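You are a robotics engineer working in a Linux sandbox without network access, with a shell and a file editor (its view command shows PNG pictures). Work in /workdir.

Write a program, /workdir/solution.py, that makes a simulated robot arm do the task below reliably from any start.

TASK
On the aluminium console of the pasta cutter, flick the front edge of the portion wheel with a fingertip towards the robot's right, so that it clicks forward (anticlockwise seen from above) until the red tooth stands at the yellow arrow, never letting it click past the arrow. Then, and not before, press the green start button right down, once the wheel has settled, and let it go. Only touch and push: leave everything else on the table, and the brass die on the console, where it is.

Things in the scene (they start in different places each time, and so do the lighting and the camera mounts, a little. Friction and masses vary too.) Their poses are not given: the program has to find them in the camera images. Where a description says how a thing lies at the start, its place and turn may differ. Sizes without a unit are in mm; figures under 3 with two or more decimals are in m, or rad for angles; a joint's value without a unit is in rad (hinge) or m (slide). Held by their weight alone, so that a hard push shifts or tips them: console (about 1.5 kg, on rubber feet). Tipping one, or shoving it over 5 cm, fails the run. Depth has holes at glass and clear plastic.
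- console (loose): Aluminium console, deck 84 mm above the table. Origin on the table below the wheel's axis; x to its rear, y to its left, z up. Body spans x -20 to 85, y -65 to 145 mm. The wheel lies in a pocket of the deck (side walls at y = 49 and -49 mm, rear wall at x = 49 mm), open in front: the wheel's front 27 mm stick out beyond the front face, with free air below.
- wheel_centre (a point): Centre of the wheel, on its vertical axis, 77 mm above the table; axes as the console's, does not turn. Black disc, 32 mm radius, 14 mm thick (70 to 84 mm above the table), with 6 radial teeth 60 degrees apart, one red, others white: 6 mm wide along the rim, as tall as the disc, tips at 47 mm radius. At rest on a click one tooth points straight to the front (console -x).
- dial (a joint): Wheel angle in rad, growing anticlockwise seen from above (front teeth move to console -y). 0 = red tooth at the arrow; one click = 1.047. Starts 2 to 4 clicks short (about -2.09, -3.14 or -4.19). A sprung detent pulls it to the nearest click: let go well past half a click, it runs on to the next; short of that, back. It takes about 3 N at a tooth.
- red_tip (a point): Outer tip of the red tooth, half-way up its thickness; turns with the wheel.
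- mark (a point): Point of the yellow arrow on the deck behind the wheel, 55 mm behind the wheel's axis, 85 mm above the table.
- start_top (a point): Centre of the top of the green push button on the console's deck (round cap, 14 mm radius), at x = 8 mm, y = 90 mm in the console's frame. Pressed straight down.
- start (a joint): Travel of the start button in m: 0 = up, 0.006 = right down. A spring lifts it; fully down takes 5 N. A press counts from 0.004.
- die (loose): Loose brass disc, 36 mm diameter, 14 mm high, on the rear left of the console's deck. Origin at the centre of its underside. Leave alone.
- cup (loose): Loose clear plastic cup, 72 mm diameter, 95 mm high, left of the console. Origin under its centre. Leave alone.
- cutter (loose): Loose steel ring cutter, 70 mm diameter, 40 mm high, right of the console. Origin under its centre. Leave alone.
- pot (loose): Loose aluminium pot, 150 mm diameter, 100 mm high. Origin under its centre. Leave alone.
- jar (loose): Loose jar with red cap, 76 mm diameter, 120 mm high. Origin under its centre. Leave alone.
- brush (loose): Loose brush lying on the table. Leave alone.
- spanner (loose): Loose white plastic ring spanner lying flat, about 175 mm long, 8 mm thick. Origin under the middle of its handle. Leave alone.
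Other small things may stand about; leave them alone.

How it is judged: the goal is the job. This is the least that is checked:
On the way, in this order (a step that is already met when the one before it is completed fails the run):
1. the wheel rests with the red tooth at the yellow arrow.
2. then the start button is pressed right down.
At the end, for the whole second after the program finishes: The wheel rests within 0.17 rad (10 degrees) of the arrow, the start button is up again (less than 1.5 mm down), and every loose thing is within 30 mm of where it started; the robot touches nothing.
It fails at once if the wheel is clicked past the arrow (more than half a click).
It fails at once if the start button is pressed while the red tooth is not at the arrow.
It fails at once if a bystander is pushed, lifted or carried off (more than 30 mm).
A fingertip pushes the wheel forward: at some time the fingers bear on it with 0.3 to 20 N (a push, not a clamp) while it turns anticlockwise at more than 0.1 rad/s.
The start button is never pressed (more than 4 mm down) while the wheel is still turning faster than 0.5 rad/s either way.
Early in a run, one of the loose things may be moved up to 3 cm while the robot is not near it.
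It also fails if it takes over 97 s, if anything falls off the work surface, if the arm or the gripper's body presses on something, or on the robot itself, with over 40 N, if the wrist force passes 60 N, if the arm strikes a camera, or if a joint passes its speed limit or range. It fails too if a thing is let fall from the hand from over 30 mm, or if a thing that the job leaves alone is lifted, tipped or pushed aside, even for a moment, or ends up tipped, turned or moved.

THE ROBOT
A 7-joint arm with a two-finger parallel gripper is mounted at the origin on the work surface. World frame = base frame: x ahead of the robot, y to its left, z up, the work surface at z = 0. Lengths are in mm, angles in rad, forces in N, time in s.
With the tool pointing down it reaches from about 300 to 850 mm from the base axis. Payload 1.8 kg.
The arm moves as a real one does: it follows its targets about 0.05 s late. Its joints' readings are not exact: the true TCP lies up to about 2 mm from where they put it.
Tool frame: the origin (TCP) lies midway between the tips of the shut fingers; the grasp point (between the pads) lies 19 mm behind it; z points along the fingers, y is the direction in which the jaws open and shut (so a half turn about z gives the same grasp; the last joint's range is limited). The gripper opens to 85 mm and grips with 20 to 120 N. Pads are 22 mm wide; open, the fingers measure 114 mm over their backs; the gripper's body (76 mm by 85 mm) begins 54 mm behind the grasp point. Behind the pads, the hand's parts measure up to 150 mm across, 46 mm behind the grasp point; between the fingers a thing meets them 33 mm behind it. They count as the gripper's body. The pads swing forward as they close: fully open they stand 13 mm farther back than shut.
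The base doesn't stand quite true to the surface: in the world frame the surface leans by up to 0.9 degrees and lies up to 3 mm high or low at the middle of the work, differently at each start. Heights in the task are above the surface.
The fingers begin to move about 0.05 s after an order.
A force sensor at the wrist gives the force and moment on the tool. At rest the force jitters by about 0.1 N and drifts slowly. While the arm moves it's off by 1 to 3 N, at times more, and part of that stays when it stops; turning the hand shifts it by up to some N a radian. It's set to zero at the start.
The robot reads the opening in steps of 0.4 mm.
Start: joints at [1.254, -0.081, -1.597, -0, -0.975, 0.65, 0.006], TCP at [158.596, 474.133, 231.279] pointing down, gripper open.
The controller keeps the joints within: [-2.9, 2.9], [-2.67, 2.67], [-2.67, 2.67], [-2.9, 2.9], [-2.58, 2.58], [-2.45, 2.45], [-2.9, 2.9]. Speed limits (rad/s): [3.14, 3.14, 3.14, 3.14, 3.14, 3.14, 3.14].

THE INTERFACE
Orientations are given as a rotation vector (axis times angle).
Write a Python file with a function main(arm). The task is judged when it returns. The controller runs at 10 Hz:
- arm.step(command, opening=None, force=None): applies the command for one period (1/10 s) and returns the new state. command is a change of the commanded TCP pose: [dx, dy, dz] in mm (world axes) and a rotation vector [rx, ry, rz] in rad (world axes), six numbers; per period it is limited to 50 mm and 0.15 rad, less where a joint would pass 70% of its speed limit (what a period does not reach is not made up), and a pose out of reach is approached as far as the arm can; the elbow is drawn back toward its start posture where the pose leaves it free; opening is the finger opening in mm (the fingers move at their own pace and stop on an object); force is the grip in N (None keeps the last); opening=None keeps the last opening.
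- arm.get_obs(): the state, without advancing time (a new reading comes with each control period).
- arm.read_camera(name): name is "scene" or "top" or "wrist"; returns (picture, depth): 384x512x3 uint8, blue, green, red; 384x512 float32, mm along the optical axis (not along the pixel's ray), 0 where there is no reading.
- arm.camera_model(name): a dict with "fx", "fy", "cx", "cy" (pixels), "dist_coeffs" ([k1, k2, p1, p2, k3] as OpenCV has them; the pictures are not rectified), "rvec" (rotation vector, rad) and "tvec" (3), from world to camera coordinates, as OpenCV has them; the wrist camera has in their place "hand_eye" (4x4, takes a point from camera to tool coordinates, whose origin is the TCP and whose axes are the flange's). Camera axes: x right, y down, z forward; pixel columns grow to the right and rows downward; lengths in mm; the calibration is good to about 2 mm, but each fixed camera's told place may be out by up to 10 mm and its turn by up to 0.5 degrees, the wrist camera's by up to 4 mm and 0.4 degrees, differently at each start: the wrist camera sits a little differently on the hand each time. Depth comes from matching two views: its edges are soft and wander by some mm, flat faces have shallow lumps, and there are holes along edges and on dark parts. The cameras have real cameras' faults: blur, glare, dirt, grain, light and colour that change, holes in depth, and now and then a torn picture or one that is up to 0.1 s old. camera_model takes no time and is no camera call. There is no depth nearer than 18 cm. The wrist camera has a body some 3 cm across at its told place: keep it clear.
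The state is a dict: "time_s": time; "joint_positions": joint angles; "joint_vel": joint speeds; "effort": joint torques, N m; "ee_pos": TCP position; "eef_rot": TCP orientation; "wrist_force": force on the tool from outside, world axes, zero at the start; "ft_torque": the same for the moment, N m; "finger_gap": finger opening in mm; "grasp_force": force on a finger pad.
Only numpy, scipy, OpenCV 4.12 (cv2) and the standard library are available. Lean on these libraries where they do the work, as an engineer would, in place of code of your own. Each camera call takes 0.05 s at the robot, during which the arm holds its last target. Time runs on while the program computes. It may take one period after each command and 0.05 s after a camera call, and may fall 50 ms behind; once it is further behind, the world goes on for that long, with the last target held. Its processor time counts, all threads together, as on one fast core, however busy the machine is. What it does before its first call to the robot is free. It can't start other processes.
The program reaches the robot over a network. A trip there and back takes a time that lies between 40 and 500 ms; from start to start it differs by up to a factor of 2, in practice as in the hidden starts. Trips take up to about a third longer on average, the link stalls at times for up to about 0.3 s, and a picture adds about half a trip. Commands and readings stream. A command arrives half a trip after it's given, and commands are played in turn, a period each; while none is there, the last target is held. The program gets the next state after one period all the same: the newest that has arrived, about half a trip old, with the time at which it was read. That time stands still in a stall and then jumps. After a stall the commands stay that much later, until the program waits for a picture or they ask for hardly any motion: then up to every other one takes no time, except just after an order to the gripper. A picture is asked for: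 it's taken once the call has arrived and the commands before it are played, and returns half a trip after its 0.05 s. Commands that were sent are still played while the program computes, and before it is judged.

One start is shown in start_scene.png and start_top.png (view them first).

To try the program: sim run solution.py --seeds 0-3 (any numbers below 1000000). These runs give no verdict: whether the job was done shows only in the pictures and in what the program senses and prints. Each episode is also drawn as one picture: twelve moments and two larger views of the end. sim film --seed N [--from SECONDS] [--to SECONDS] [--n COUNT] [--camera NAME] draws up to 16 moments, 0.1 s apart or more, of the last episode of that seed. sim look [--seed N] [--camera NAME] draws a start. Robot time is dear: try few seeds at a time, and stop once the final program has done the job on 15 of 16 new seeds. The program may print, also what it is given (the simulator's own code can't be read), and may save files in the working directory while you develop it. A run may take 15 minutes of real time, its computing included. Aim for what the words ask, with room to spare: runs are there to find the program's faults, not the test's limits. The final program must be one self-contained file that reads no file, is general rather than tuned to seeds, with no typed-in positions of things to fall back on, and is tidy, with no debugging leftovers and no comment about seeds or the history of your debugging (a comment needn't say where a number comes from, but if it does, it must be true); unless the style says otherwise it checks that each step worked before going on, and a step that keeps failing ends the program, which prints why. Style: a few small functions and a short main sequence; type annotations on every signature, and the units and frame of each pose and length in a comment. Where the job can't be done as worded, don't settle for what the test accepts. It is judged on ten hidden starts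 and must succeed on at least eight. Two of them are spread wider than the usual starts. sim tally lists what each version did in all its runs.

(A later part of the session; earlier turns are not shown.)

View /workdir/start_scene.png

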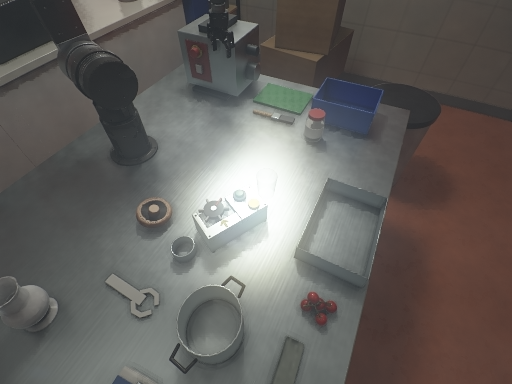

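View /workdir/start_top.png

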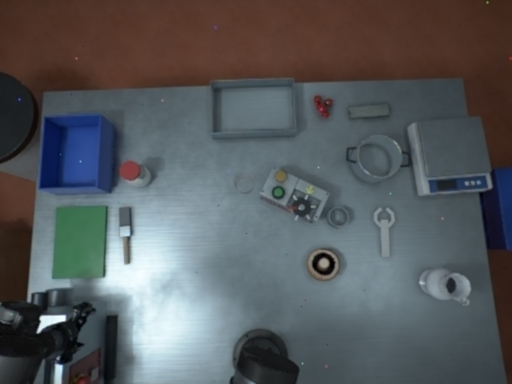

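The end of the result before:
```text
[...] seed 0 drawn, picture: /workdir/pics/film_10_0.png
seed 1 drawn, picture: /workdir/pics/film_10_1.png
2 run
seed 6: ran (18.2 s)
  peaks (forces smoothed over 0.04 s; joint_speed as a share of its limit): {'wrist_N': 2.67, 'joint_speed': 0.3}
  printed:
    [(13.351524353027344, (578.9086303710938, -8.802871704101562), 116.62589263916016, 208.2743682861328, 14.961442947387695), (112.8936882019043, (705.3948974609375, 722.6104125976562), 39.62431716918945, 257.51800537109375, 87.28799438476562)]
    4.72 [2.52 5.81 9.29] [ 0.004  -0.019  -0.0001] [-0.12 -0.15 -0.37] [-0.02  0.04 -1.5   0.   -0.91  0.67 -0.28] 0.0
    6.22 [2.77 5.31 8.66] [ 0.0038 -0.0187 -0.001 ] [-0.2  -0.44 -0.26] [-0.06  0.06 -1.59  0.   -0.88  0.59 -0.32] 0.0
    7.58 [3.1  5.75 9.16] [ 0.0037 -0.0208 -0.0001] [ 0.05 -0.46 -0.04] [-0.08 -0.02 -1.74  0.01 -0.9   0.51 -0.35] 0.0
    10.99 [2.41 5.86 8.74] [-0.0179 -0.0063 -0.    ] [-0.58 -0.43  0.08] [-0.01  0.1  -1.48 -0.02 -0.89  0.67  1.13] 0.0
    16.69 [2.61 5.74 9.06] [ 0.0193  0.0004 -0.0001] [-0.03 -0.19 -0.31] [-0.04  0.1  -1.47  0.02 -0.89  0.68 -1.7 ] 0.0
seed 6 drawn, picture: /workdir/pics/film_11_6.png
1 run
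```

```bash
cd /workdir; cat > v3.py <<'E'
import pickle,glob,cv2,numpy as np
rows=[]
for f in sorted(glob.glob('d/p_*.pkl')):
    D=pickle.load(open(f,'rb')); s=D['shots']
    dep=s[0][0][1]; h=cv2.applyColorMap(np.clip((380-dep)*255/160,0,255).astype('u1'),cv2.COLORMAP_TURBO); h[dep==0]=0
    rows.append(np.hstack([s[0][0][0],h,s[1][0][0],s[2][0][0]]))
cv2.imwrite('m.png',np.vstack(rows))
np.set_printoptions(suppress=True,precision=2,linewidth=150)
for p,r,o in D['log'][:50]: print(round(o['time_s'],2),p,o['ee_pos'],o['wrist_force'])
E
python3 v3.py
```

View /workdir/m.png

View /workdir/pics/film_11_6.png

```text
0.34 [154.12 462.5  226.48] [156.11 468.6  222.47] [0.07 0.19 0.28]
0.43 [149.47 448.57 236.69] [155.86 467.93 221.62] [-0.19  0.15 -0.47]
0.54 [143.93 431.94 248.87] [156.02 468.32 222.82] [ 0.7   2.03 -1.72]
0.64 [139.28 418.01 259.08] [154.1  462.41 231.69] [ 0.49  2.64 -1.59]
0.73 [137.34 412.17 263.36] [149.79 449.47 244.84] [-0.1   0.91  1.74]
0.84 [138.77 410.67 263.19] [143.98 431.8  259.4 ] [-0.52 -1.1   1.34]
0.93 [142.92 406.32 262.7 ] [140.75 421.56 268.08] [-0.73 -1.86 -0.29]
0.95 [149.6  399.33 261.91] [140.12 420.17 270.03] [-1.19 -0.37  0.22]
0.95 [158.59 389.91 260.85] [140.12 420.17 270.03] [-1.19 -0.37  0.22]
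1.24 [169.71 378.28 259.54] [144.14 410.31 269.6 ] [ 1.08 -1.73 -0.01]
1.33 [182.74 364.63 258.  ] [144.45 411.02 270.29] [-1.52  1.17  0.41]
1.43 [197.49 349.19 256.27] [152.33 404.01 270.12] [-0.36  0.89 -0.23]
1.53 [213.76 332.17 254.35] [162.11 394.09 269.7 ] [ 0.24 -0.26  0.75]
1.63 [231.33 313.77 252.28] [173.66 382.14 268.62] [-1.79  0.48 -0.53]
1.73 [250.02 294.21 250.07] [186.97 368.21 267.16] [-0.79  0.6   0.34]
1.83 [269.61 273.71 247.76] [201.93 352.56 265.5 ] [-0.78 -0.17 -0.54]
1.91 [289.91 252.46 245.37] [214.27 339.77 264.17] [-0.67  0.13  0.1 ]
2.03 [310.71 230.68 242.92] [235.99 316.88 261.69] [-0.43 -0.04 -0.71]
2.14 [331.82 208.59 240.43] [256.41 295.46 259.37] [-0.41  0.98 -0.61]
2.24 [353.03 186.39 237.93] [276.15 274.78 257.11] [-0.89 -0.73 -0.63]
2.33 [374.13 164.29 235.44] [294.5  254.78 254.84] [ 0.22  0.61 -0.56]
2.42 [394.94 142.52 232.99] [312.26 233.68 254.05] [ 0.52 -0.13  0.21]
2.53 [415.24 121.27 230.59] [333.54 208.78 249.22] [ 1.62 -0.69  1.32]
2.63 [434.83 100.76 228.28] [353.1 185.8 244.7] [-0.02 -0.31  0.89]
2.73 [453.51  81.2  226.08] [372.77 165.94 242.65] [ 1.71  0.35 -1.96]
2.84 [471.09  62.8  224.01] [397.33 140.8  239.69] [-0.91 -1.51  0.23]
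2.93 [487.35  45.78 222.09] [416.47 121.69 237.38] [-0.64 -0.98 -1.86]
3.02 [502.1   30.34 220.35] [432.49 104.65 235.35] [-0.74  0.23 -0.69]
3.12 [515.14  16.7  218.82] [452.54  83.31 232.79] [-0.35  1.03  1.28]
3.24 [526.25   5.06 217.51] [472.65  61.84 230.17] [ 0.26 -0.01  1.02]
3.33 [535.25  -4.36 216.45] [487.18  46.43 228.29] [0.58 0.28 0.63]
3.42 [541.93 -11.35 215.66] [500.45  32.39 226.55] [-0.26  1.12  0.85]
3.51 [546.08 -15.7  215.17] [511.18  20.93 225.09] [ 1.25 -0.23 -1.61]
3.63 [547.51 -17.19 215.  ] [525.07   6.28 223.31] [-0.94 -1.1   0.45]
3.73 [547.51 -17.19 215.  ] [535.38  -1.75 223.11] [ 0.71 -0.76 -0.41]
3.83 [547.51 -17.19 215.  ] [543.34  -7.61 223.36] [ 0.02 -0.95 -0.3 ]
3.92 [547.51 -17.19 215.  ] [547.48 -10.79 223.34] [ 0.52 -0.15 -1.01]
4.03 [547.51 -17.19 215.  ] [549.18 -11.76 223.5 ] [-0.06 -0.31 -0.29]
4.13 [547.51 -17.19 215.  ] [549.6  -11.47 223.93] [ 0.01 -0.06 -0.12]
4.23 [547.51 -17.19 215.  ] [549.42 -11.54 223.73] [ 0.12 -0.19 -0.27]
4.72 [547.51 -17.19 215.  ] [550.03 -11.38 224.29] [-0.12 -0.15 -0.37]
4.83 [546.81 -20.62 206.41] [550.06 -11.29 224.32] [-0.09 -0.18 -0.2 ]
4.92 [545.26 -28.15 187.5 ] [550.04 -11.28 224.3 ] [-0.14 -0.33 -0.33]
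5.03 [543.72 -35.67 168.59] [550.43 -11.5  224.33] [-0.85  1.06  0.58]
5.13 [543.01 -39.1  160.  ] [554.29 -16.74 216.34] [ 2.68 -0.13  1.14]
5.22 [543.01 -39.1  160.  ] [548.99 -24.5  193.8 ] [-2.05 -0.99 -1.88]
5.33 [543.01 -39.1  160.  ] [544.61 -31.24 174.08] [-0.13 -1.31 -3.25]
5.43 [543.01 -39.1  160.  ] [545.19 -33.94 168.16] [ 0.62 -0.7  -1.09]
5.53 [543.01 -39.1  160.  ] [546.36 -33.44 169.45] [0.39 0.54 1.08]
5.61 [543.01 -39.1  160.  ] [545.44 -33.98 168.61] [-0.56 -0.68 -0.05]
```

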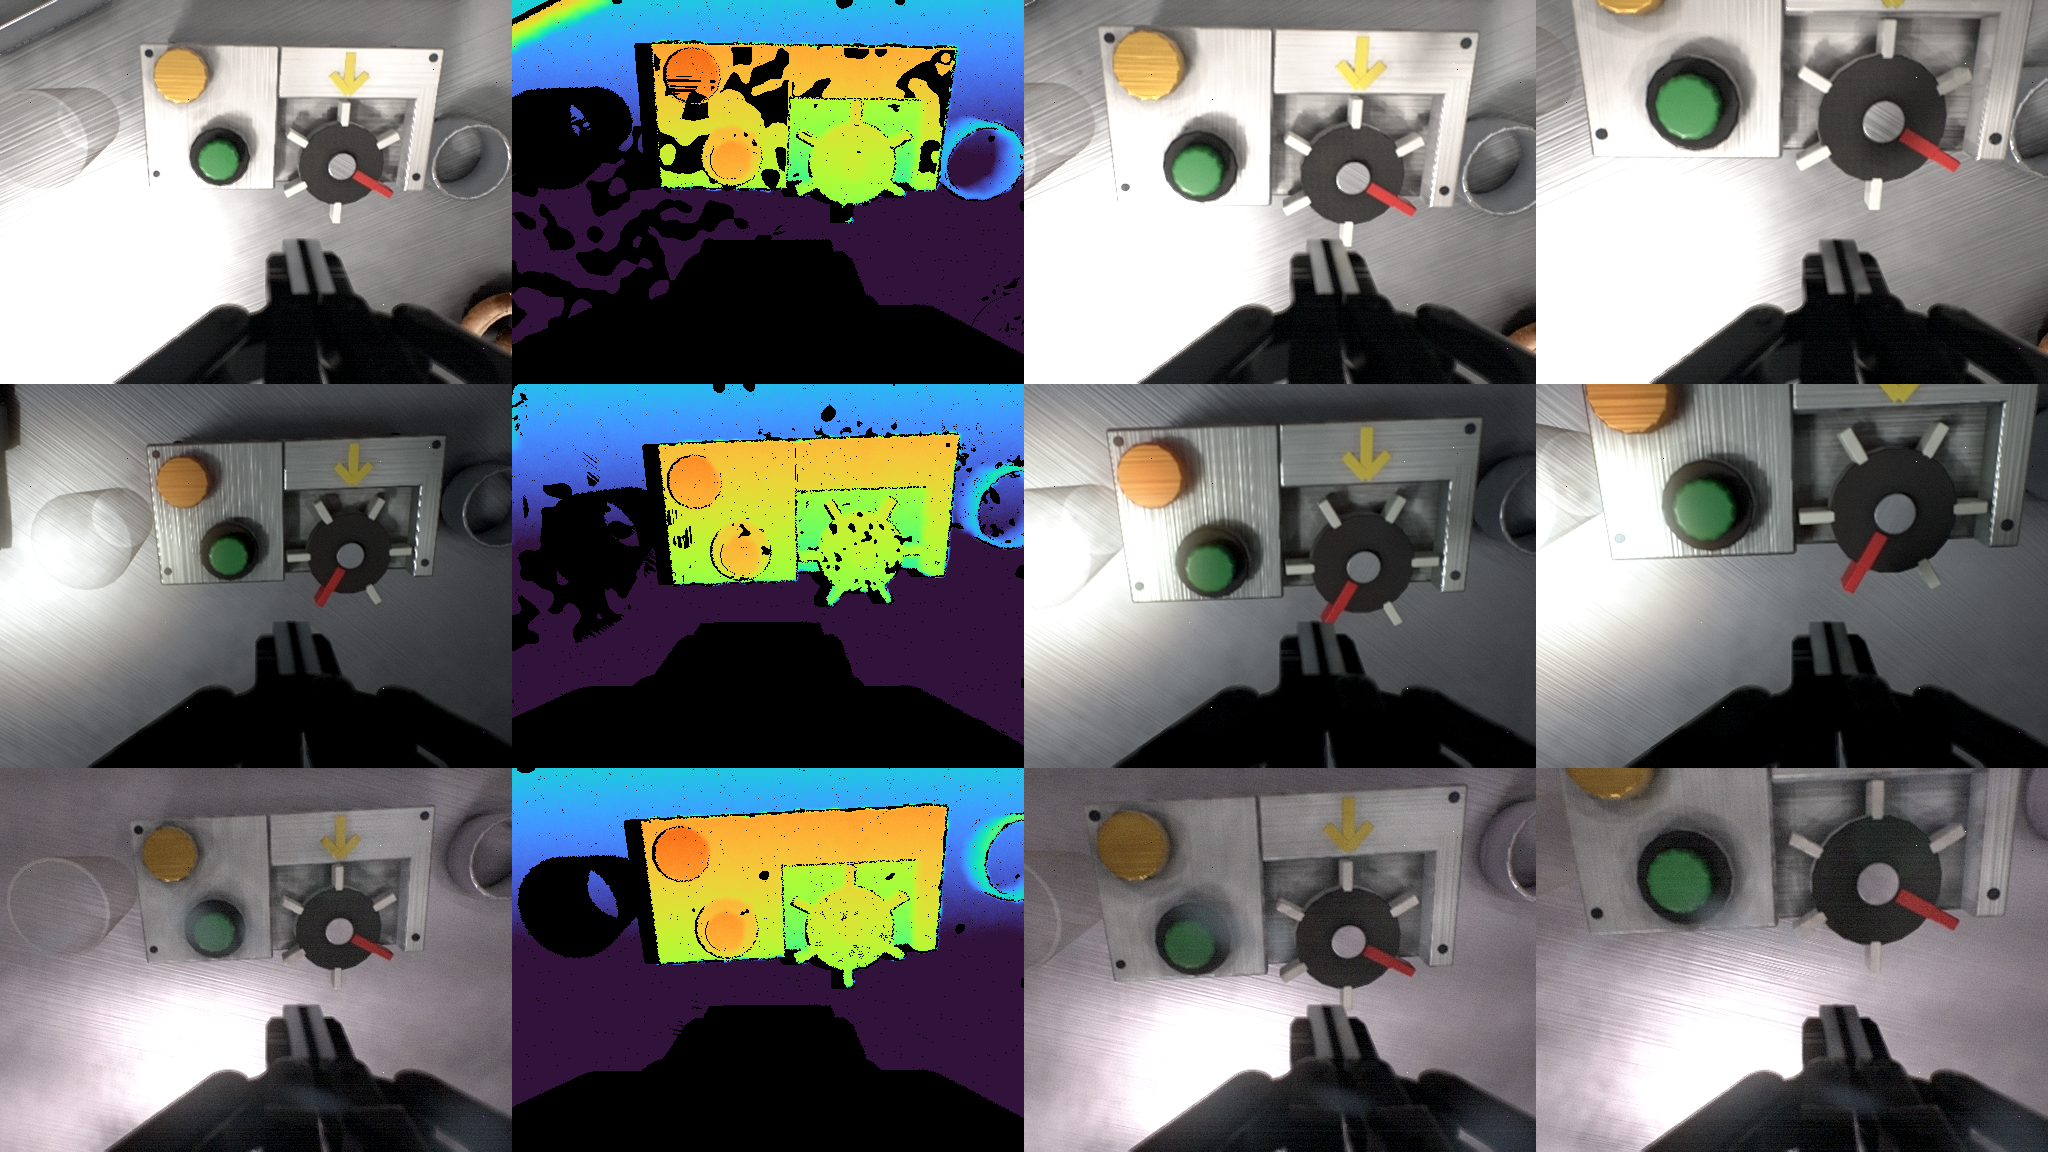

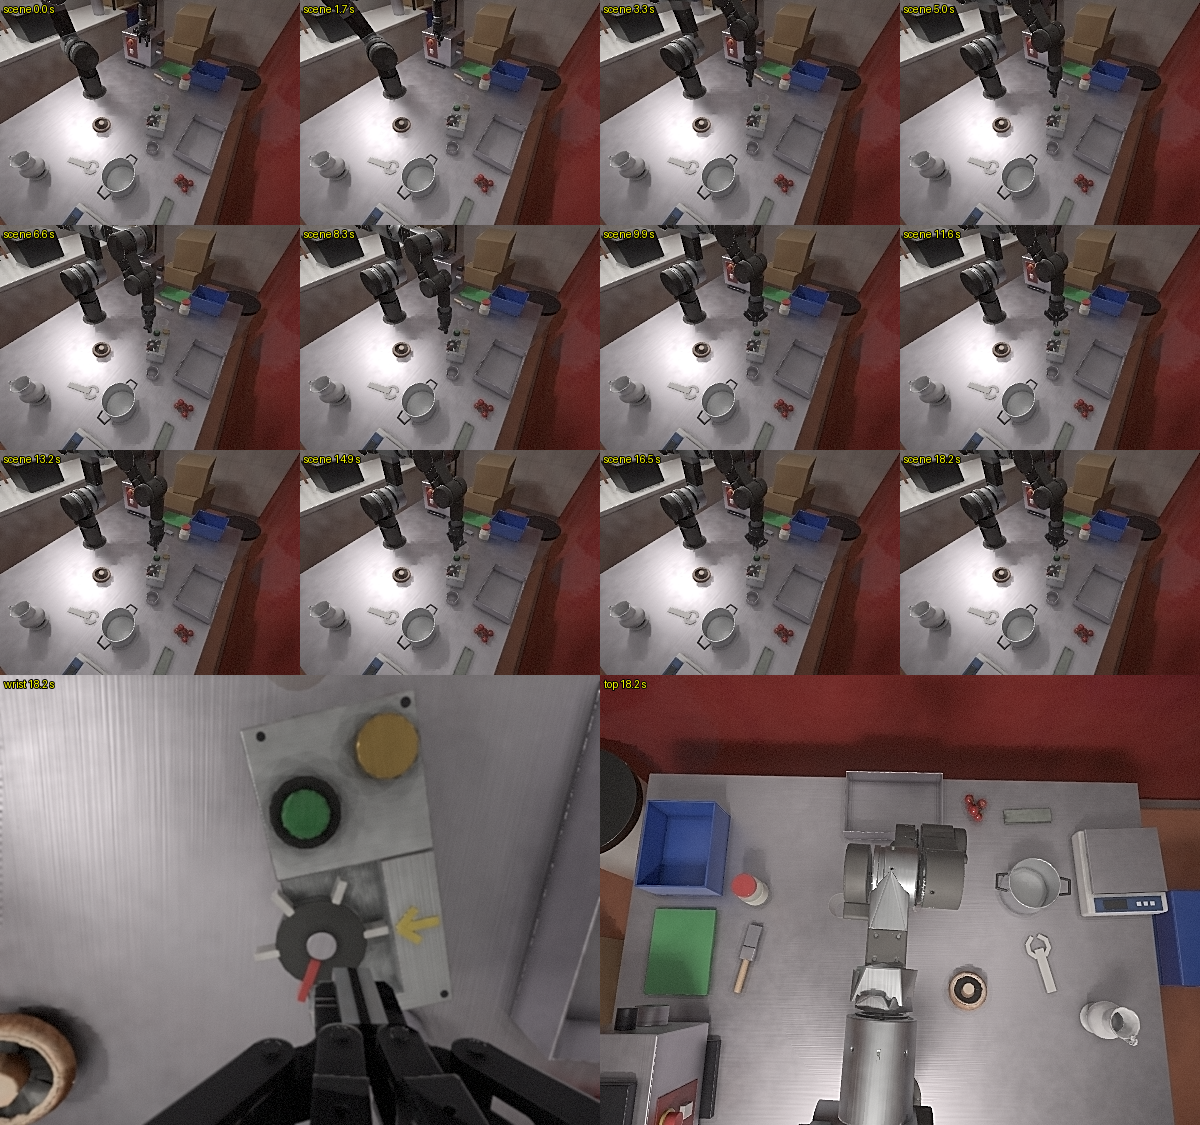

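```bash
cd /workdir; cat > v4.py <<'E'
import pickle,glob,cv2,numpy as np
from scipy.spatial.transform import Rotation as Ro
np.set_printoptions(suppress=True,precision=1,linewidth=150)
rows=[]
for f in sorted(glob.glob('d/p_*.pkl')):
    D=pickle.load(open(f,'rb')); m=D['m']; row=[]
    for k in (0,1,3,4):
        (im,dep),o=D['shots'][k]
        T=np.eye(4);T[:3,:3]=Ro.from_rotvec(o['eef_rot']).as_matrix();T[:3,3]=o['ee_pos'];T=T@m['hand_eye']
        C=np.eye(4);C[:3,:3]=Ro.from_euler('z',D['y']).as_matrix();C[:3,3]=D['c'];T=np.linalg.inv(C)@T
        v,u=np.mgrid[:384,:512]
        P=np.dstack([(u-m['cx'])/m['fx']*dep,(v-m['cy'])/m['fy']*dep,dep])@T[:3,:3].T+T[:3,3]
        Q=P[dep>0]; r=np.hypot(Q[:,0],Q[:,1]); rb=np.hypot(Q[:,0]-8,Q[:,1]-90)
        deck=Q[(Q[:,0]>55)&(Q[:,0]<78)&(abs(Q[:,1])<55)&(Q[:,2]>60)]
        z=np.median(deck[:,2]); print(f,k,'deck',z.round(1),'disc',np.median(Q[(r>18)&(r<25),2]).round(1),'cap',np.median(Q[rb<7,2]).round(1),'table',np.median(Q[(r<200)&(Q[:,2]<20),2]).round(1))
        g=np.dstack(np.meshgrid(np.arange(130,-70,-.4),np.arange(95,-65,-.4)))[...,::-1]
        G=(np.dstack([g,np.full(g.shape[:2],z)])-T[:3,3])@T[:3,:3]
        mu=(G[...,0]/G[...,2]*m['fx']+m['cx']).astype('f4');mv=(G[...,1]/G[...,2]*m['fy']+m['cy']).astype('f4')
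        if k!=1: row.append(cv2.remap(im,mu,mv,cv2.INTER_CUBIC))
        else:
            h=cv2.applyColorMap(np.clip((P[...,2]-z+25)*255/50,0,255).astype('u1'),cv2.COLORMAP_TURBO); h[dep==0]=0; row.append(cv2.remap(h,mu,mv,cv2.INTER_NEAREST))
            H=cv2.remap(np.where(dep>0,P[...,2]-z,np.nan).astype('f4'),mu,mv,cv2.INTER_NEAREST)
            print(' btn row',H[218,20:180:5]); print(' wheel row',H[245,200:450:6])
    rows.append(np.hstack(row))
cv2.imwrite('m.png',np.vstack(rows))
E
python3 v4.py
```

View /workdir/m.png

```text
d/p_19042.pkl 0 deck 86.4 disc 86.6 cap 109.4 table 1.9
d/p_19042.pkl 1 deck 85.7 disc 86.0 cap 108.6 table 1.4
 btn row [ 1.6  nan  nan  nan  nan  nan 12.3 13.  13.8  nan 22.  21.6 23.4 21.4 22.3 22.6 22.9 23.1 22.6 21.3 22.8 20.9 17.4 14.  12.2 13.5 11.6  8.1  3.1
  1.   0.3  0.3]
 wheel row [  nan  -0.3   nan -17.7 -17.8 -16.4 -17.9 -17.1   nan   0.2  -1.2   0.9  -0.4   0.8   1.   -0.    0.1   1.2   2.8   4.3   2.1   3.8   5.1   3.
   3.2   4.6   1.3  -1.1  -0.5  -0.8   1.1  -0.6  -1.    0.6   0.6  -9.2 -18.7 -16.8 -17.1 -17.6 -14.8  -7.3]
d/p_19042.pkl 3 deck 86.8 disc 86.6 cap nan table 2.1
d/p_19042.pkl 4 deck 85.9 disc 86.6 cap 108.5 table 2.9
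d/p_27869.pkl 0 deck 83.9 disc 84.6 cap 99.3 table 0.5
d/p_27869.pkl 1 deck 84.1 disc 84.8 cap 105.9 table 0.8
 btn row [ 1.4  1.4  nan  nan  nan  nan  nan  3.   1.   nan  nan  nan 12.9 13.7 13.1 15.6 21.9 23.2 22.5 22.9 23.4 22.  21.9 21.4 20.7  nan  nan 14.6 13.1
 13.8 13.9 12.5]
 wheel row [  2.2   0.5   1.    1.7   1.8   1.    nan  -0.6   1.4   0.9  -0.2   0.9   1.2   0.3   1.6  -0.1   0.8   1.1  -0.3   0.3   1.3   0.9   3.2   3.3
   4.6   4.    3.3   4.    3.5   4.8   3.1   1.9   1.1   2.    0.6   1.4   nan   nan   0.1  -1.9  -6.5 -11.7]
d/p_27869.pkl 3 deck 84.6 disc 85.3 cap nan table 1.5
d/p_27869.pkl 4 deck 84.0 disc 84.2 cap 96.3 table 1.8
d/p_36540.pkl 0 deck 88.2 disc 89.1 cap 111.3 table 5.0
d/p_36540.pkl 1 deck 87.1 disc 88.1 cap 110.4 table 4.4
 btn row [ 0.2  0.9  1.8  nan  nan 13.8  nan  nan 22.3 23.6 23.5 22.3 23.2 22.4 24.  23.6 22.8 22.5 22.7 23.  21.9 18.6 13.9 13.2 13.  13.7 11.7  6.   3.3
  0.9  1.8  1.6]
 wheel row [  1.3   nan -17.3 -16.4 -17.1 -17.1 -17.1   nan   nan   0.6   1.4   1.1   1.6   0.8   2.2   1.1   0.6   1.7   3.5   4.8   4.3   4.1   5.    3.8
   3.2   4.    2.    2.2   1.2   1.7   2.6   0.3   1.1   0.9   0.6 -15.6 -16.5 -17.9 -16.2 -16.6  -9.5  -4. ]
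d/p_36540.pkl 3 deck 88.2 disc 88.8 cap nan table 5.0
d/p_36540.pkl 4 deck 87.8 disc 88.7 cap 110.8 table 5.6
numpy/_core/fromnumeric.py:3860: RuntimeWarning: Mean of empty slice.
  return _methods._mean(a, axis=axis, dtype=dtype,
numpy/_core/_methods.py:144: RuntimeWarning: invalid value encountered in scalar divide
  ret = ret.dtype.type(ret / rcount)
```

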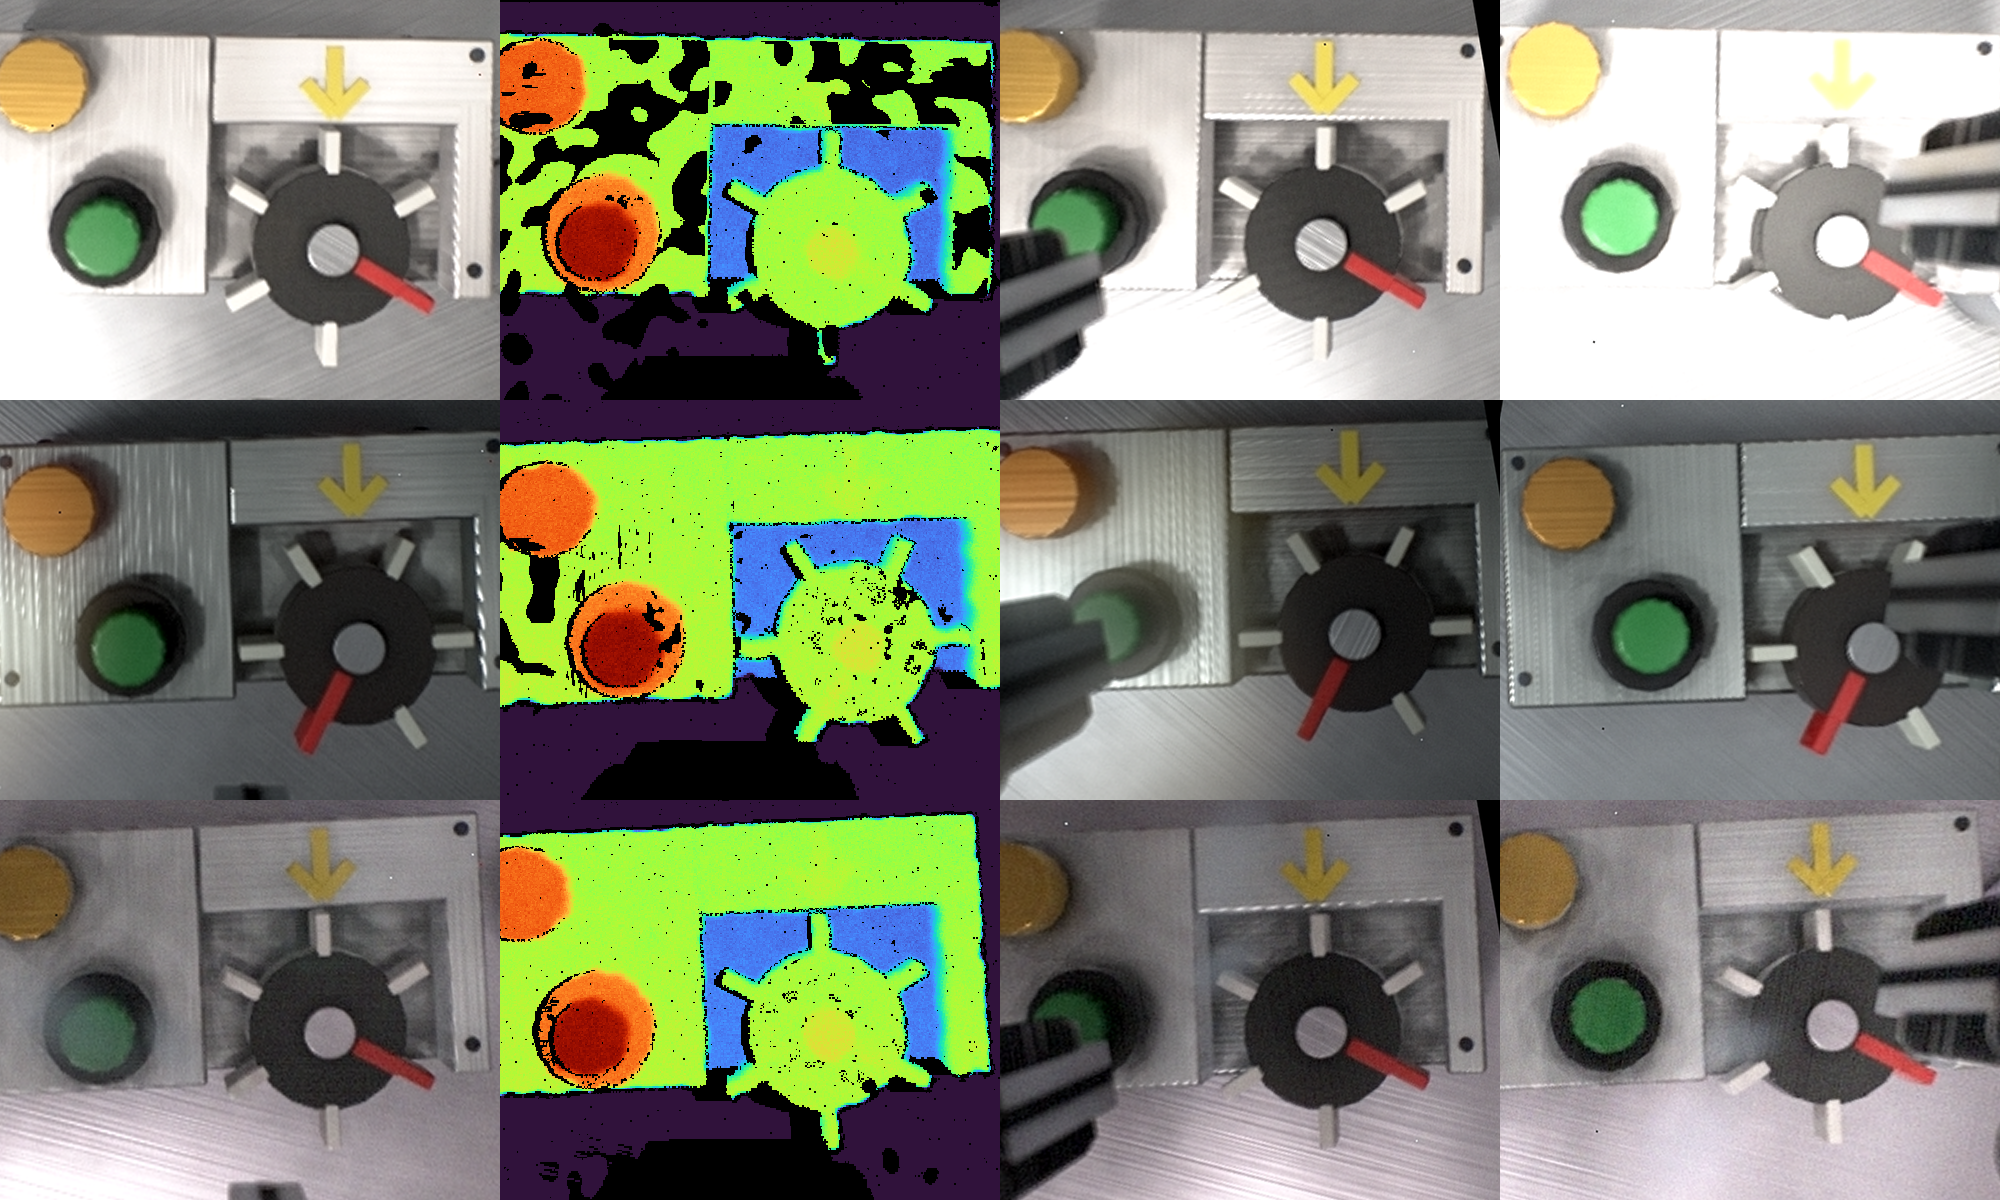

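```bash
cd /workdir; cat > solution.py <<'E'
"""Click the pasta cutter's portion wheel round to the arrow, then press the start button.

Units are mm, rad, N and s. A Pose is [x, y, z, yaw] in the world frame: for the hand, its TCP and
the heading of the tool's x axis with the fingers pointing down; for the console, the point of the
wheel's axis that is level with the deck, and the heading of the console's x axis (to its rear).
"""
from typing import Any, NamedTuple

import cv2
import numpy as np
from scipy.spatial.transform import Rotation

Pose = np.ndarray

# The console (mm, console frame, heights above the deck unless stated).
DECK_HEIGHT = 84.0                        # above the table
BODY_SIZE = np.array([105.0, 210.0])
BODY_MIDDLE = np.array([32.5, 40.0])
HUB_RADIUS, HUB_HEIGHT = 10.0, 3.0        # the bright hub on the black disc
CAP_RADIUS, CAP_HEIGHT = 14.0, 22.0       # the green cap
CAP_PLACE = np.array([8.0, 90.0])
TOOTH_HALF_WIDTH = 3.0
CLICK = np.pi / 3                         # rad

# The shut fingertips and their stroke (mm).
TIP_HALF_THICKNESS = 7.0                  # along the tool's y
STROKE_RADIUS = 50.0                      # wheel axis to TCP: the pads' edge is mid-way along a tooth
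STROKE_DEPTH = 10.0                       # TCP below the deck
RUN_UP = 12.0                             # gap to the tooth while the fingers come down
RELEASE_ANGLE = np.radians(50)            # rad from the front: well past half a click
VIEW_HEIGHT = 115.0                       # TCP above the deck while looking

AT_ARROW = 0.12                           # rad
BUMP_FORCE = 12.0                         # N: more than the wheel takes
STOP_FORCE = 8.0                          # N: more than the button's spring gives
PERIOD = 0.1                              # s
PIXEL = 0.5                               # mm per pixel of a plan view


class StepFailed(Exception):
    """A step kept failing; the message says why."""


class View(NamedTuple):
    """One wrist camera shot."""
    picture: np.ndarray                   # blue, green, red
    model: dict                           # intrinsics, with rvec and tvec (mm) from world to camera
    deck_z: float                         # mm, world


# ---------------------------------------------------------------- motion

def offset(pose: Pose, x: float, y: float, z: float, turn: float = 0.0) -> Pose:
    """The world pose that lies at (x, y, z) mm and `turn` rad in the upright frame of `pose`."""
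    return pose + np.append(Rotation.from_euler("z", pose[3]).apply([x, y, z]), turn)


def hand_pose(arm: Any) -> Pose:
    """The hand's measured world pose."""
    state = arm.get_obs()
    heading = Rotation.from_rotvec(state["eef_rot"]).apply([1, 0, 0])
    return np.append(state["ee_pos"], np.arctan2(heading[1], heading[0]))


def eased(duration: float) -> np.ndarray:
    """Progress from 0 to 1, one value a period, starting and ending softly."""
    count = max(4, int(np.ceil(duration / PERIOD)))
    return (1 - np.cos(np.pi * np.arange(1, count + 1) / count)) / 2


def line(start: Pose, goal: Pose, speed: float) -> list[Pose]:
    """World poses along a straight line, at a mean speed of at most `speed` mm/s and 0.8 rad/s."""
    change = goal - start
    duration = max(np.linalg.norm(change[:3]) / speed, abs(change[3]) / 0.8)
    return [start + share * change for share in eased(duration)]


def settle(arm: Any) -> dict:
    """Wait until every command sent has been played and the arm rests; return that state."""
    arm.read_camera("wrist")              # a picture is only taken once the commands are played
    state = arm.get_obs()
    until = state["time_s"] + 0.3
    while state["time_s"] < until:
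        state = arm.step(np.zeros(6))
    return state


def follow(arm: Any, path: list[Pose]) -> bool:
    """From rest, take the shut hand along world poses. False if a bump cut the path short."""
    state = arm.get_obs()
    position, rotation = state["ee_pos"], Rotation.from_rotvec(state["eef_rot"])
    rest_force = state["wrist_force"]
    for pose in path:
        target = Rotation.from_euler("xz", [np.pi, pose[3]])
        command = np.append(pose[:3] - position, (target * rotation.inv()).as_rotvec())
        state = arm.step(command, opening=0.0, force=40.0)
        position, rotation = pose[:3], target
        if np.linalg.norm(state["wrist_force"] - rest_force) > BUMP_FORCE:
            settle(arm)
            return False
    settle(arm)
    return True


def move(arm: Any, goal: Pose, speed: float = 150.0) -> None:
    """Move straight through free air to a world pose (speed in mm/s)."""
    if not follow(arm, line(hand_pose(arm), goal, speed)):
        raise StepFailed("the hand bumped into something in what should be free air")


def lift(arm: Any, height: float) -> None:
    """Raise the hand by `height` mm, whatever force is on it."""
    for rise in np.diff(eased(height / 60.0), prepend=0.0) * height:
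        arm.step([0, 0, rise, 0, 0, 0])
    settle(arm)


# ---------------------------------------------------------------- vision

def camera_matrix(model: dict) -> np.ndarray:
    """OpenCV's camera matrix (pixels)."""
    return np.array([[model["fx"], 0, model["cx"]], [0, model["fy"], model["cy"]], [0, 0, 1]])


def point_cloud(depth: np.ndarray, model: dict) -> np.ndarray:
    """World points (mm, N x 3) of the pixels that have a depth."""
    rows, columns = np.nonzero(depth)
    pixels = np.column_stack([columns, rows]).astype(np.float32)
    rays = cv2.undistortPoints(pixels[:, None], camera_matrix(model), model["dist_coeffs"])[:, 0]
    points = np.column_stack([rays, np.ones(len(rays))]) * depth[rows, columns, None]
    return Rotation.from_rotvec(model["rvec"]).apply(points - model["tvec"], inverse=True)


def deck_template(yaw: float, cell: float) -> np.ndarray:
    """Filter on a grid of `cell` mm: mean over the console's outline less mean over a band round it."""
    ticks = np.arange(-35, 36) * cell
    x, y = np.meshgrid(ticks, ticks, indexing="ij")
    beyond = np.maximum(abs(x * np.cos(yaw) + y * np.sin(yaw)) - BODY_SIZE[0] / 2,
                        abs(y * np.cos(yaw) - x * np.sin(yaw)) - BODY_SIZE[1] / 2)
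    inside, band = beyond < 0, (beyond >= 0) & (beyond < 25)
    return (inside / inside.sum() - band / band.sum()).astype(np.float32)


def find_console(arm: Any) -> Pose:
    """The console's rough world pose: the deck-sized plateau in the top camera's depth."""
    cell = 5.0                                                            # mm
    edges = np.arange(150, 950, cell), np.arange(-650, 650, cell)         # the arm's reach, world x, y
    for _ in range(3):
        points = point_cloud(arm.read_camera("top")[1], arm.camera_model("top"))
        votes = np.where(abs(points[:, 2] - DECK_HEIGHT - 5) < 30, 1.0, -1.0)
        total = np.histogram2d(points[:, 0], points[:, 1], edges, weights=votes)[0]
        plateau = np.sign(total).astype(np.float32)
        yaws = np.radians(np.arange(-75, 76, 5))                          # its front faces the robot
        scores = np.array([cv2.filter2D(plateau, -1, deck_template(yaw, cell)) for yaw in yaws])
        k, i, j = np.unravel_index(scores.argmax(), scores.shape)
        if scores[k, i, j] > 1.0:
            middle = np.array([edges[0][i] + cell / 2, edges[1][j] + cell / 2, DECK_HEIGHT, yaws[k]])
            return offset(middle, *-BODY_MIDDLE, 0)
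    raise StepFailed("the top camera shows no console")


def wrist_view(arm: Any, console: Pose, mount_shift: np.ndarray) -> View | None:
    """A shot of the deck, with the camera moved by `mount_shift` (mm, x and y of the hand's Pose)."""
    picture, depth = arm.read_camera("wrist")
    state, model = arm.get_obs(), dict(arm.camera_model("wrist"))
    tool = Rotation.from_rotvec(state["eef_rot"])
    place = offset(hand_pose(arm), *mount_shift, 0)[:3] + tool.apply(model["hand_eye"][:3, 3])
    to_camera = (tool * Rotation.from_matrix(model["hand_eye"][:3, :3])).inv()
    model.update(rvec=to_camera.as_rotvec(), tvec=-to_camera.apply(place))
    if np.count_nonzero(depth) < 500:
        return None
    points = point_cloud(depth, model)
    near = np.linalg.norm(points[:, :2] - offset(console, *BODY_MIDDLE, 0)[:2], axis=1) < 100
    heights = points[near & (abs(points[:, 2] - DECK_HEIGHT) < 12), 2]
    return View(picture, model, float(np.median(heights))) if len(heights) > 500 else None


def colours_at(view: View, x: np.ndarray, y: np.ndarray, height: float) -> np.ndarray:
    """Blue, green and red planes seen at a grid of world x, y (mm), `height` mm above the deck."""
    points = np.dstack([x, y, np.full(x.shape, view.deck_z + height)]).reshape(-1, 3)
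    seen = Rotation.from_rotvec(view.model["rvec"]).apply(points) + view.model["tvec"]
    pixels = (seen / seen[:, 2:]) @ camera_matrix(view.model)[:2].T       # this lens has no distortion
    grid = pixels.reshape(*x.shape, 2).astype(np.float32)
    smooth = cv2.medianBlur(view.picture, 3).astype(np.float32)
    return cv2.remap(smooth, grid, None, cv2.INTER_LINEAR).transpose(2, 0, 1)


def paleness(colours: np.ndarray) -> np.ndarray:
    """High on the metal hub, low on the black disc and on its red stripe."""
    return np.sqrt(colours.min(axis=0))


def greenness(colours: np.ndarray) -> np.ndarray:
    """High on the start button's cap, whatever the brightness."""
    return (colours[1] - (colours[0] + colours[2]) / 2).clip(0) / (colours.sum(axis=0) + 60)


def find_spot(view: View, near: np.ndarray, radius: float, height: float, shade: Any) -> np.ndarray | None:
    """World x, y (mm) of a round spot high in `shade`, `height` above the deck, within 50 mm of `near`."""
    ticks = np.arange(-70, 70 + PIXEL, PIXEL)
    x, y = np.meshgrid(ticks, ticks, indexing="ij")
    plan = shade(colours_at(view, near[0] + x, near[1] + y, height))
    margin = int(20 / PIXEL)
    window = slice(len(ticks) // 2 - margin, len(ticks) // 2 + margin + 1)
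    spot = (radius + 0.5 - np.hypot(x, y)).clip(0, 1)[window, window].astype(np.float32)
    _, score, _, (j, i) = cv2.minMaxLoc(cv2.matchTemplate(plan, spot, cv2.TM_CCOEFF_NORMED))
    return near[:2] + ticks[[i + margin, j + margin]] if score > 0.6 else None


def find_dial(view: View, console: Pose) -> float | None:
    """The red tooth's angle from the arrow (rad, anticlockwise), from 5.25 clicks short to 0.75 past."""
    angles = np.radians(np.arange(-315, 45))
    angle, radius = np.meshgrid(console[3] + angles, np.arange(15, 45), indexing="ij")
    blue, green, red = colours_at(view, console[0] + radius * np.cos(angle),
                                  console[1] + radius * np.sin(angle), 0.0)
    redness = ((red - np.maximum(blue, green)) / (blue + green + red + 60)).mean(axis=1)
    redness -= np.median(redness)
    weights = (redness - redness.max() / 2).clip(0)
    direction = np.average(np.exp(1j * angles), weights=weights + 1e-9)
    if redness.max() < 0.04 or abs(direction) < 0.97:
        return None
    return float((np.angle(direction) - angles[0]) % (2 * np.pi) + angles[0])


def read_console(view: View, guess: Pose) -> tuple[Pose, float] | None:
    """The console's world pose, from its hub and green cap, and the dial angle (rad)."""
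    hub = find_spot(view, guess, HUB_RADIUS, HUB_HEIGHT, paleness)
    cap = find_spot(view, offset(guess, *CAP_PLACE, 0), CAP_RADIUS, CAP_HEIGHT, greenness)
    if hub is None or cap is None:
        return None
    span = complex(*(cap - hub)) / complex(*CAP_PLACE)
    console = np.array([*hub, view.deck_z, np.angle(span)])
    dial = find_dial(view, console)
    return (console, dial) if dial is not None and abs(abs(span) - 1) < 0.05 else None


# ---------------------------------------------------------------- steps

def look(arm: Any, guess: Pose, mount_shift: np.ndarray) -> tuple[Pose, float]:
    """Console world pose and dial angle (rad), once two shots in a row agree: the wheel is at rest."""
    for turn in (0.0, 0.4, -0.4):                                         # turning moves any glare
        if turn:
            move(arm, offset(guess, 0, 0, VIEW_HEIGHT, turn))
        last = None
        for _ in range(4):
            view = wrist_view(arm, guess, mount_shift)
            now = read_console(view, guess) if view else None
            if now and last and np.allclose(np.append(*now), np.append(*last), rtol=0,
                                            atol=[1.2, 1.2, 2.0, 0.03, 0.04]):
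                return (now[0] + last[0]) / 2, (now[1] + last[1]) / 2
            last = now
    raise StepFailed("the wrist camera gives no steady reading of the wheel and button")


def approach(arm: Any, console: Pose) -> None:
    """Back the hand away from whatever its camera faces, then carry it to above the wheel."""
    start = hand_pose(arm)
    clear = offset(start, -60, 0, 30)
    above = offset(console, 0, 0, VIEW_HEIGHT)
    if not follow(arm, line(start, clear, 100.0) + line(clear, above, 200.0)):
        raise StepFailed("the hand bumped into something on its way to the console")


def calibrate(arm: Any, console: Pose) -> tuple[Pose, np.ndarray]:
    """Turn the hand above the wheel: a misplaced camera makes the hub seem to turn with it.

    Returns the console's world pose and the camera's shift (mm, x and y of the hand's Pose).
    """
    for _ in range(2):
        console, _ = look(arm, console, np.zeros(2))
        hubs, yaws = [complex(*console[:2])], [hand_pose(arm)[3]]
        for turn in (-0.8, 0.8):
            move(arm, offset(console, 0, 0, VIEW_HEIGHT, turn))
            seen, _ = look(arm, console, np.zeros(2))
            hubs.append(complex(*seen[:2]))
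            yaws.append(hand_pose(arm)[3])
        terms = np.column_stack([np.ones(3), -np.exp(1j * np.array(yaws))])
        (hub, shift), misfit = np.linalg.lstsq(terms, np.array(hubs))[:2]
        console = np.array([hub.real, hub.imag, *console[2:]])
        move(arm, offset(console, 0, 0, VIEW_HEIGHT))
        if misfit[0] < 2.0 ** 2 and abs(shift) < 12.0:
            return console, np.array([shift.real, shift.imag])
    raise StepFailed("the views of the wheel from different sides disagree")


def flick(arm: Any, console: Pose, dial: float) -> None:
    """Push the front tooth to the right, the hand turning with it, and return to above the wheel."""
    def behind_tooth(angle: float, gap: float, height: float) -> Pose:
        """World pose `gap` mm behind a tooth `angle` rad past the front, `height` mm above the deck."""
        sideways = TOOTH_HALF_WIDTH + TIP_HALF_THICKNESS + gap
        return offset(offset(console, 0, 0, height, angle), -STROKE_RADIUS, sideways, 0)

    tooth = (dial + CLICK / 4) % CLICK - CLICK / 4
    hover, low = behind_tooth(tooth, RUN_UP, 20), behind_tooth(tooth, RUN_UP, -STROKE_DEPTH)
    touch = behind_tooth(tooth, 0, -STROKE_DEPTH)
    push = [behind_tooth(tooth + share * (RELEASE_ANGLE - tooth), 0, -STROKE_DEPTH) for share in eased(1.8)]
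    out = offset(push[-1], -5, 0, 30)
    above = offset(console, 0, 0, VIEW_HEIGHT)
    path = (line(hand_pose(arm), hover, 120.0) + line(hover, low, 35.0) + line(low, touch, 25.0) + push
            + [push[-1]] * 2 + line(push[-1], out, 60.0) + line(out, above, 120.0))
    if not follow(arm, path):
        print("The stroke met too much force; backing out.")
        lift(arm, 40.0)
        move(arm, above)


def turn_wheel(arm: Any, console: Pose, mount_shift: np.ndarray) -> Pose:
    """Flick and look until the red tooth rests at the arrow; return the console's world pose."""
    console, dial = look(arm, console, mount_shift)
    misses = 0
    while abs(dial) > AT_ARROW:
        print(f"The wheel stands at {dial / CLICK:.2f} clicks.")
        if dial > -CLICK / 4:
            raise StepFailed("the wheel rests off the arrow, and another flick would take it past")
        if misses == 3:
            raise StepFailed("three flicks did not move the wheel on")
        flick(arm, console, dial)
        before = dial
        console, dial = look(arm, console, mount_shift)
        if dial < before - 2 * CLICK:
            raise StepFailed("the wheel has run past the arrow")
        misses += dial < before + CLICK / 4
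    print(f"The red tooth rests at the arrow ({dial:.3f} rad).")
    return console


def press_button(arm: Any, console: Pose) -> None:
    """Press the cap straight down until the force shows that it is on its stop, then let it go."""
    move(arm, offset(console, *CAP_PLACE, CAP_HEIGHT + 25))
    move(arm, offset(console, *CAP_PLACE, CAP_HEIGHT + 7), 40.0)
    state = arm.get_obs()
    rest_force = state["wrist_force"][2]
    force = 0.0
    for _ in range(120):
        state = arm.step([0, 0, -0.5 if force < 1.5 else -0.2, 0, 0, 0])
        force = state["wrist_force"][2] - rest_force
        if force > STOP_FORCE:
            break
    settle(arm)
    lift(arm, 40.0)


def main(arm: Any) -> None:
    """Find the console, click the wheel round to the arrow, press start."""
    try:
        console = find_console(arm)
        approach(arm, console)
        console, mount_shift = calibrate(arm, console)
        console = turn_wheel(arm, console, mount_shift)
        press_button(arm, console)
        print("Done.")
    except StepFailed as reason:
        print(f"Stopped: {reason}.")
E
cat > wrap.txt <<'E'

import pickle as _pk
class _Log:
    def __init__(s,a): s.a=a; s.L=[]; s.V=[]; s.E=[]
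    def step(s,c,**k):
        o=s.a.step(c,**k); s.L.append((np.array(c,float),o)); return o
    def get_obs(s): return s.a.get_obs()
    def camera_model(s,n): return s.a.camera_model(n)
    def read_camera(s,n):
        r=s.a.read_camera(n)
        if n=='top': s.top=(r,s.a.camera_model(n))
        return r
_main=main
def main(arm):
    A=_Log(arm); g=globals()
    def wrap(name):
        f=g[name]
        def w(*a):
            i=len(A.L); r=f(*a); A.E.append((name,i,len(A.L),[x for x in a[1:]],r))
            if name in('calibrate','find_console'): print(name,round(arm.get_obs()['time_s'],1),r)
            return r
        g[name]=w
    np.set_printoptions(precision=3,suppress=True)
    for n in('find_console','calibrate','look','flick','press_button'): wrap(n)
    rc=read_console
    def r2(v,gs):
        r=rc(v,gs); A.V.append((v.picture,v.model,v.deck_z,gs,r))
        if r is None: print('no reading',round(arm.get_obs()['time_s'],1))
        return r
    g['read_console']=r2
    try: _main(A)
    finally:
        k=int(abs(arm.camera_model('top')['tvec'][0])*1000); print('log',k)
        _pk.dump(dict(L=A.L,V=A.V,E=A.E,top=A.top),open('d/r_%d.pkl'%k,'wb'))
E
cat > t.py <<'E'
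import pickle,glob,time,numpy as np,solution as S
np.set_printoptions(precision=2,suppress=True)
class A:
    def __init__(s,**k): s.__dict__.update(k)
    def read_camera(s,n): return s.im
    def camera_model(s,n): return s.m
    def get_obs(s): return s.o
for f in sorted(glob.glob('d/g_*')):
    D=pickle.load(open(f,'rb'));t=time.process_time();print(f,S.find_console(A(im=D['top'][0],m=D['top_m'])),time.process_time()-t)
for f in sorted(glob.glob('d/p_*')):
    D=pickle.load(open(f,'rb')); g=np.r_[D['c'][:2],84,D['y']];print(f,g)
    for im,o in D['shots']:
        t=time.process_time();v=S.wrist_view(A(im=im,m=D['m'],o=o),g,np.zeros(2));print(S.read_console(v,g) if v else None,time.process_time()-t)
E
python3 t.py
```

```text
d/g_12631.pkl [445.75 162.27  84.    -0.26] 0.6336913980000001
d/g_13597.pkl [565.  -47.5  84.    0. ] 0.576570238
d/g_19042.pkl [ 571.14 -115.02   84.     -0.44] 0.5403201990000004
d/g_19898.pkl [523.61  14.82  84.     0.09] 0.5688871110000004
d/g_27869.pkl [468.32 140.97  84.     0.7 ] 0.5855262290000001
d/g_30531.pkl [451.64 -49.52  84.    -0.09] 0.5881680710000001
d/g_36540.pkl [561.46 -54.55  84.     0.26] 0.5822243879999993
d/g_6597.pkl [585.75 -77.73  84.    -0.26] 0.5615848770000005
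d/p_19042.pkl [ 573.62 -116.61   84.     -0.41]
(array([ 569.12, -117.11,   86.6 ,   -0.44]), -2.07036890607668) 0.1257635050000001
(array([ 568.12, -117.11,   86.01,   -0.45]), -2.058801598771408) 0.16522714600000032
(array([ 569.12, -117.11,   86.4 ,   -0.43]), -2.093504564892542) 0.1571775999999998
None 0.18302011000000018
(array([ 570.12, -120.61,   86.28,   -0.43]), -2.0750255557459645) 0.22177441799999986
d/p_27869.pkl [460.61 139.88  84.     0.68]
(array([466.11, 127.88,  84.53,   0.69]), -3.6407482614835063) 0.3306034179999999
(array([466.11, 128.38,  84.62,   0.69]), -3.6328297700201224) 0.33551724499999924
(array([466.11, 128.88,  84.64,   0.7 ]), -3.633290787136686) 0.3437311999999988
(array([469.61, 131.88,  84.82,   0.69]), -3.598107125683593) 0.36091199100000004
(array([468.61, 123.88,  84.61,   0.71]), -3.6720303270482626) 0.42846195100000095
d/p_36540.pkl [557.84 -55.84  84.     0.26]
(array([560.84, -55.84,  88.56,   0.29]), -2.0599633972022793) 0.2869455380000012
(array([560.34, -55.84,  87.54,   0.3 ]), -2.079455257824669) 0.24345451399999973
(array([560.84, -55.84,  87.77,   0.3 ]), -2.0774682575943957) 0.253704002000001
(array([559.84, -53.84,  88.34,   0.24]), -2.000314538434584) 0.2413731779999999
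(array([562.84, -55.84,  88.11,   0.3 ]), -2.0863044351754585) 0.26907295100000006
```

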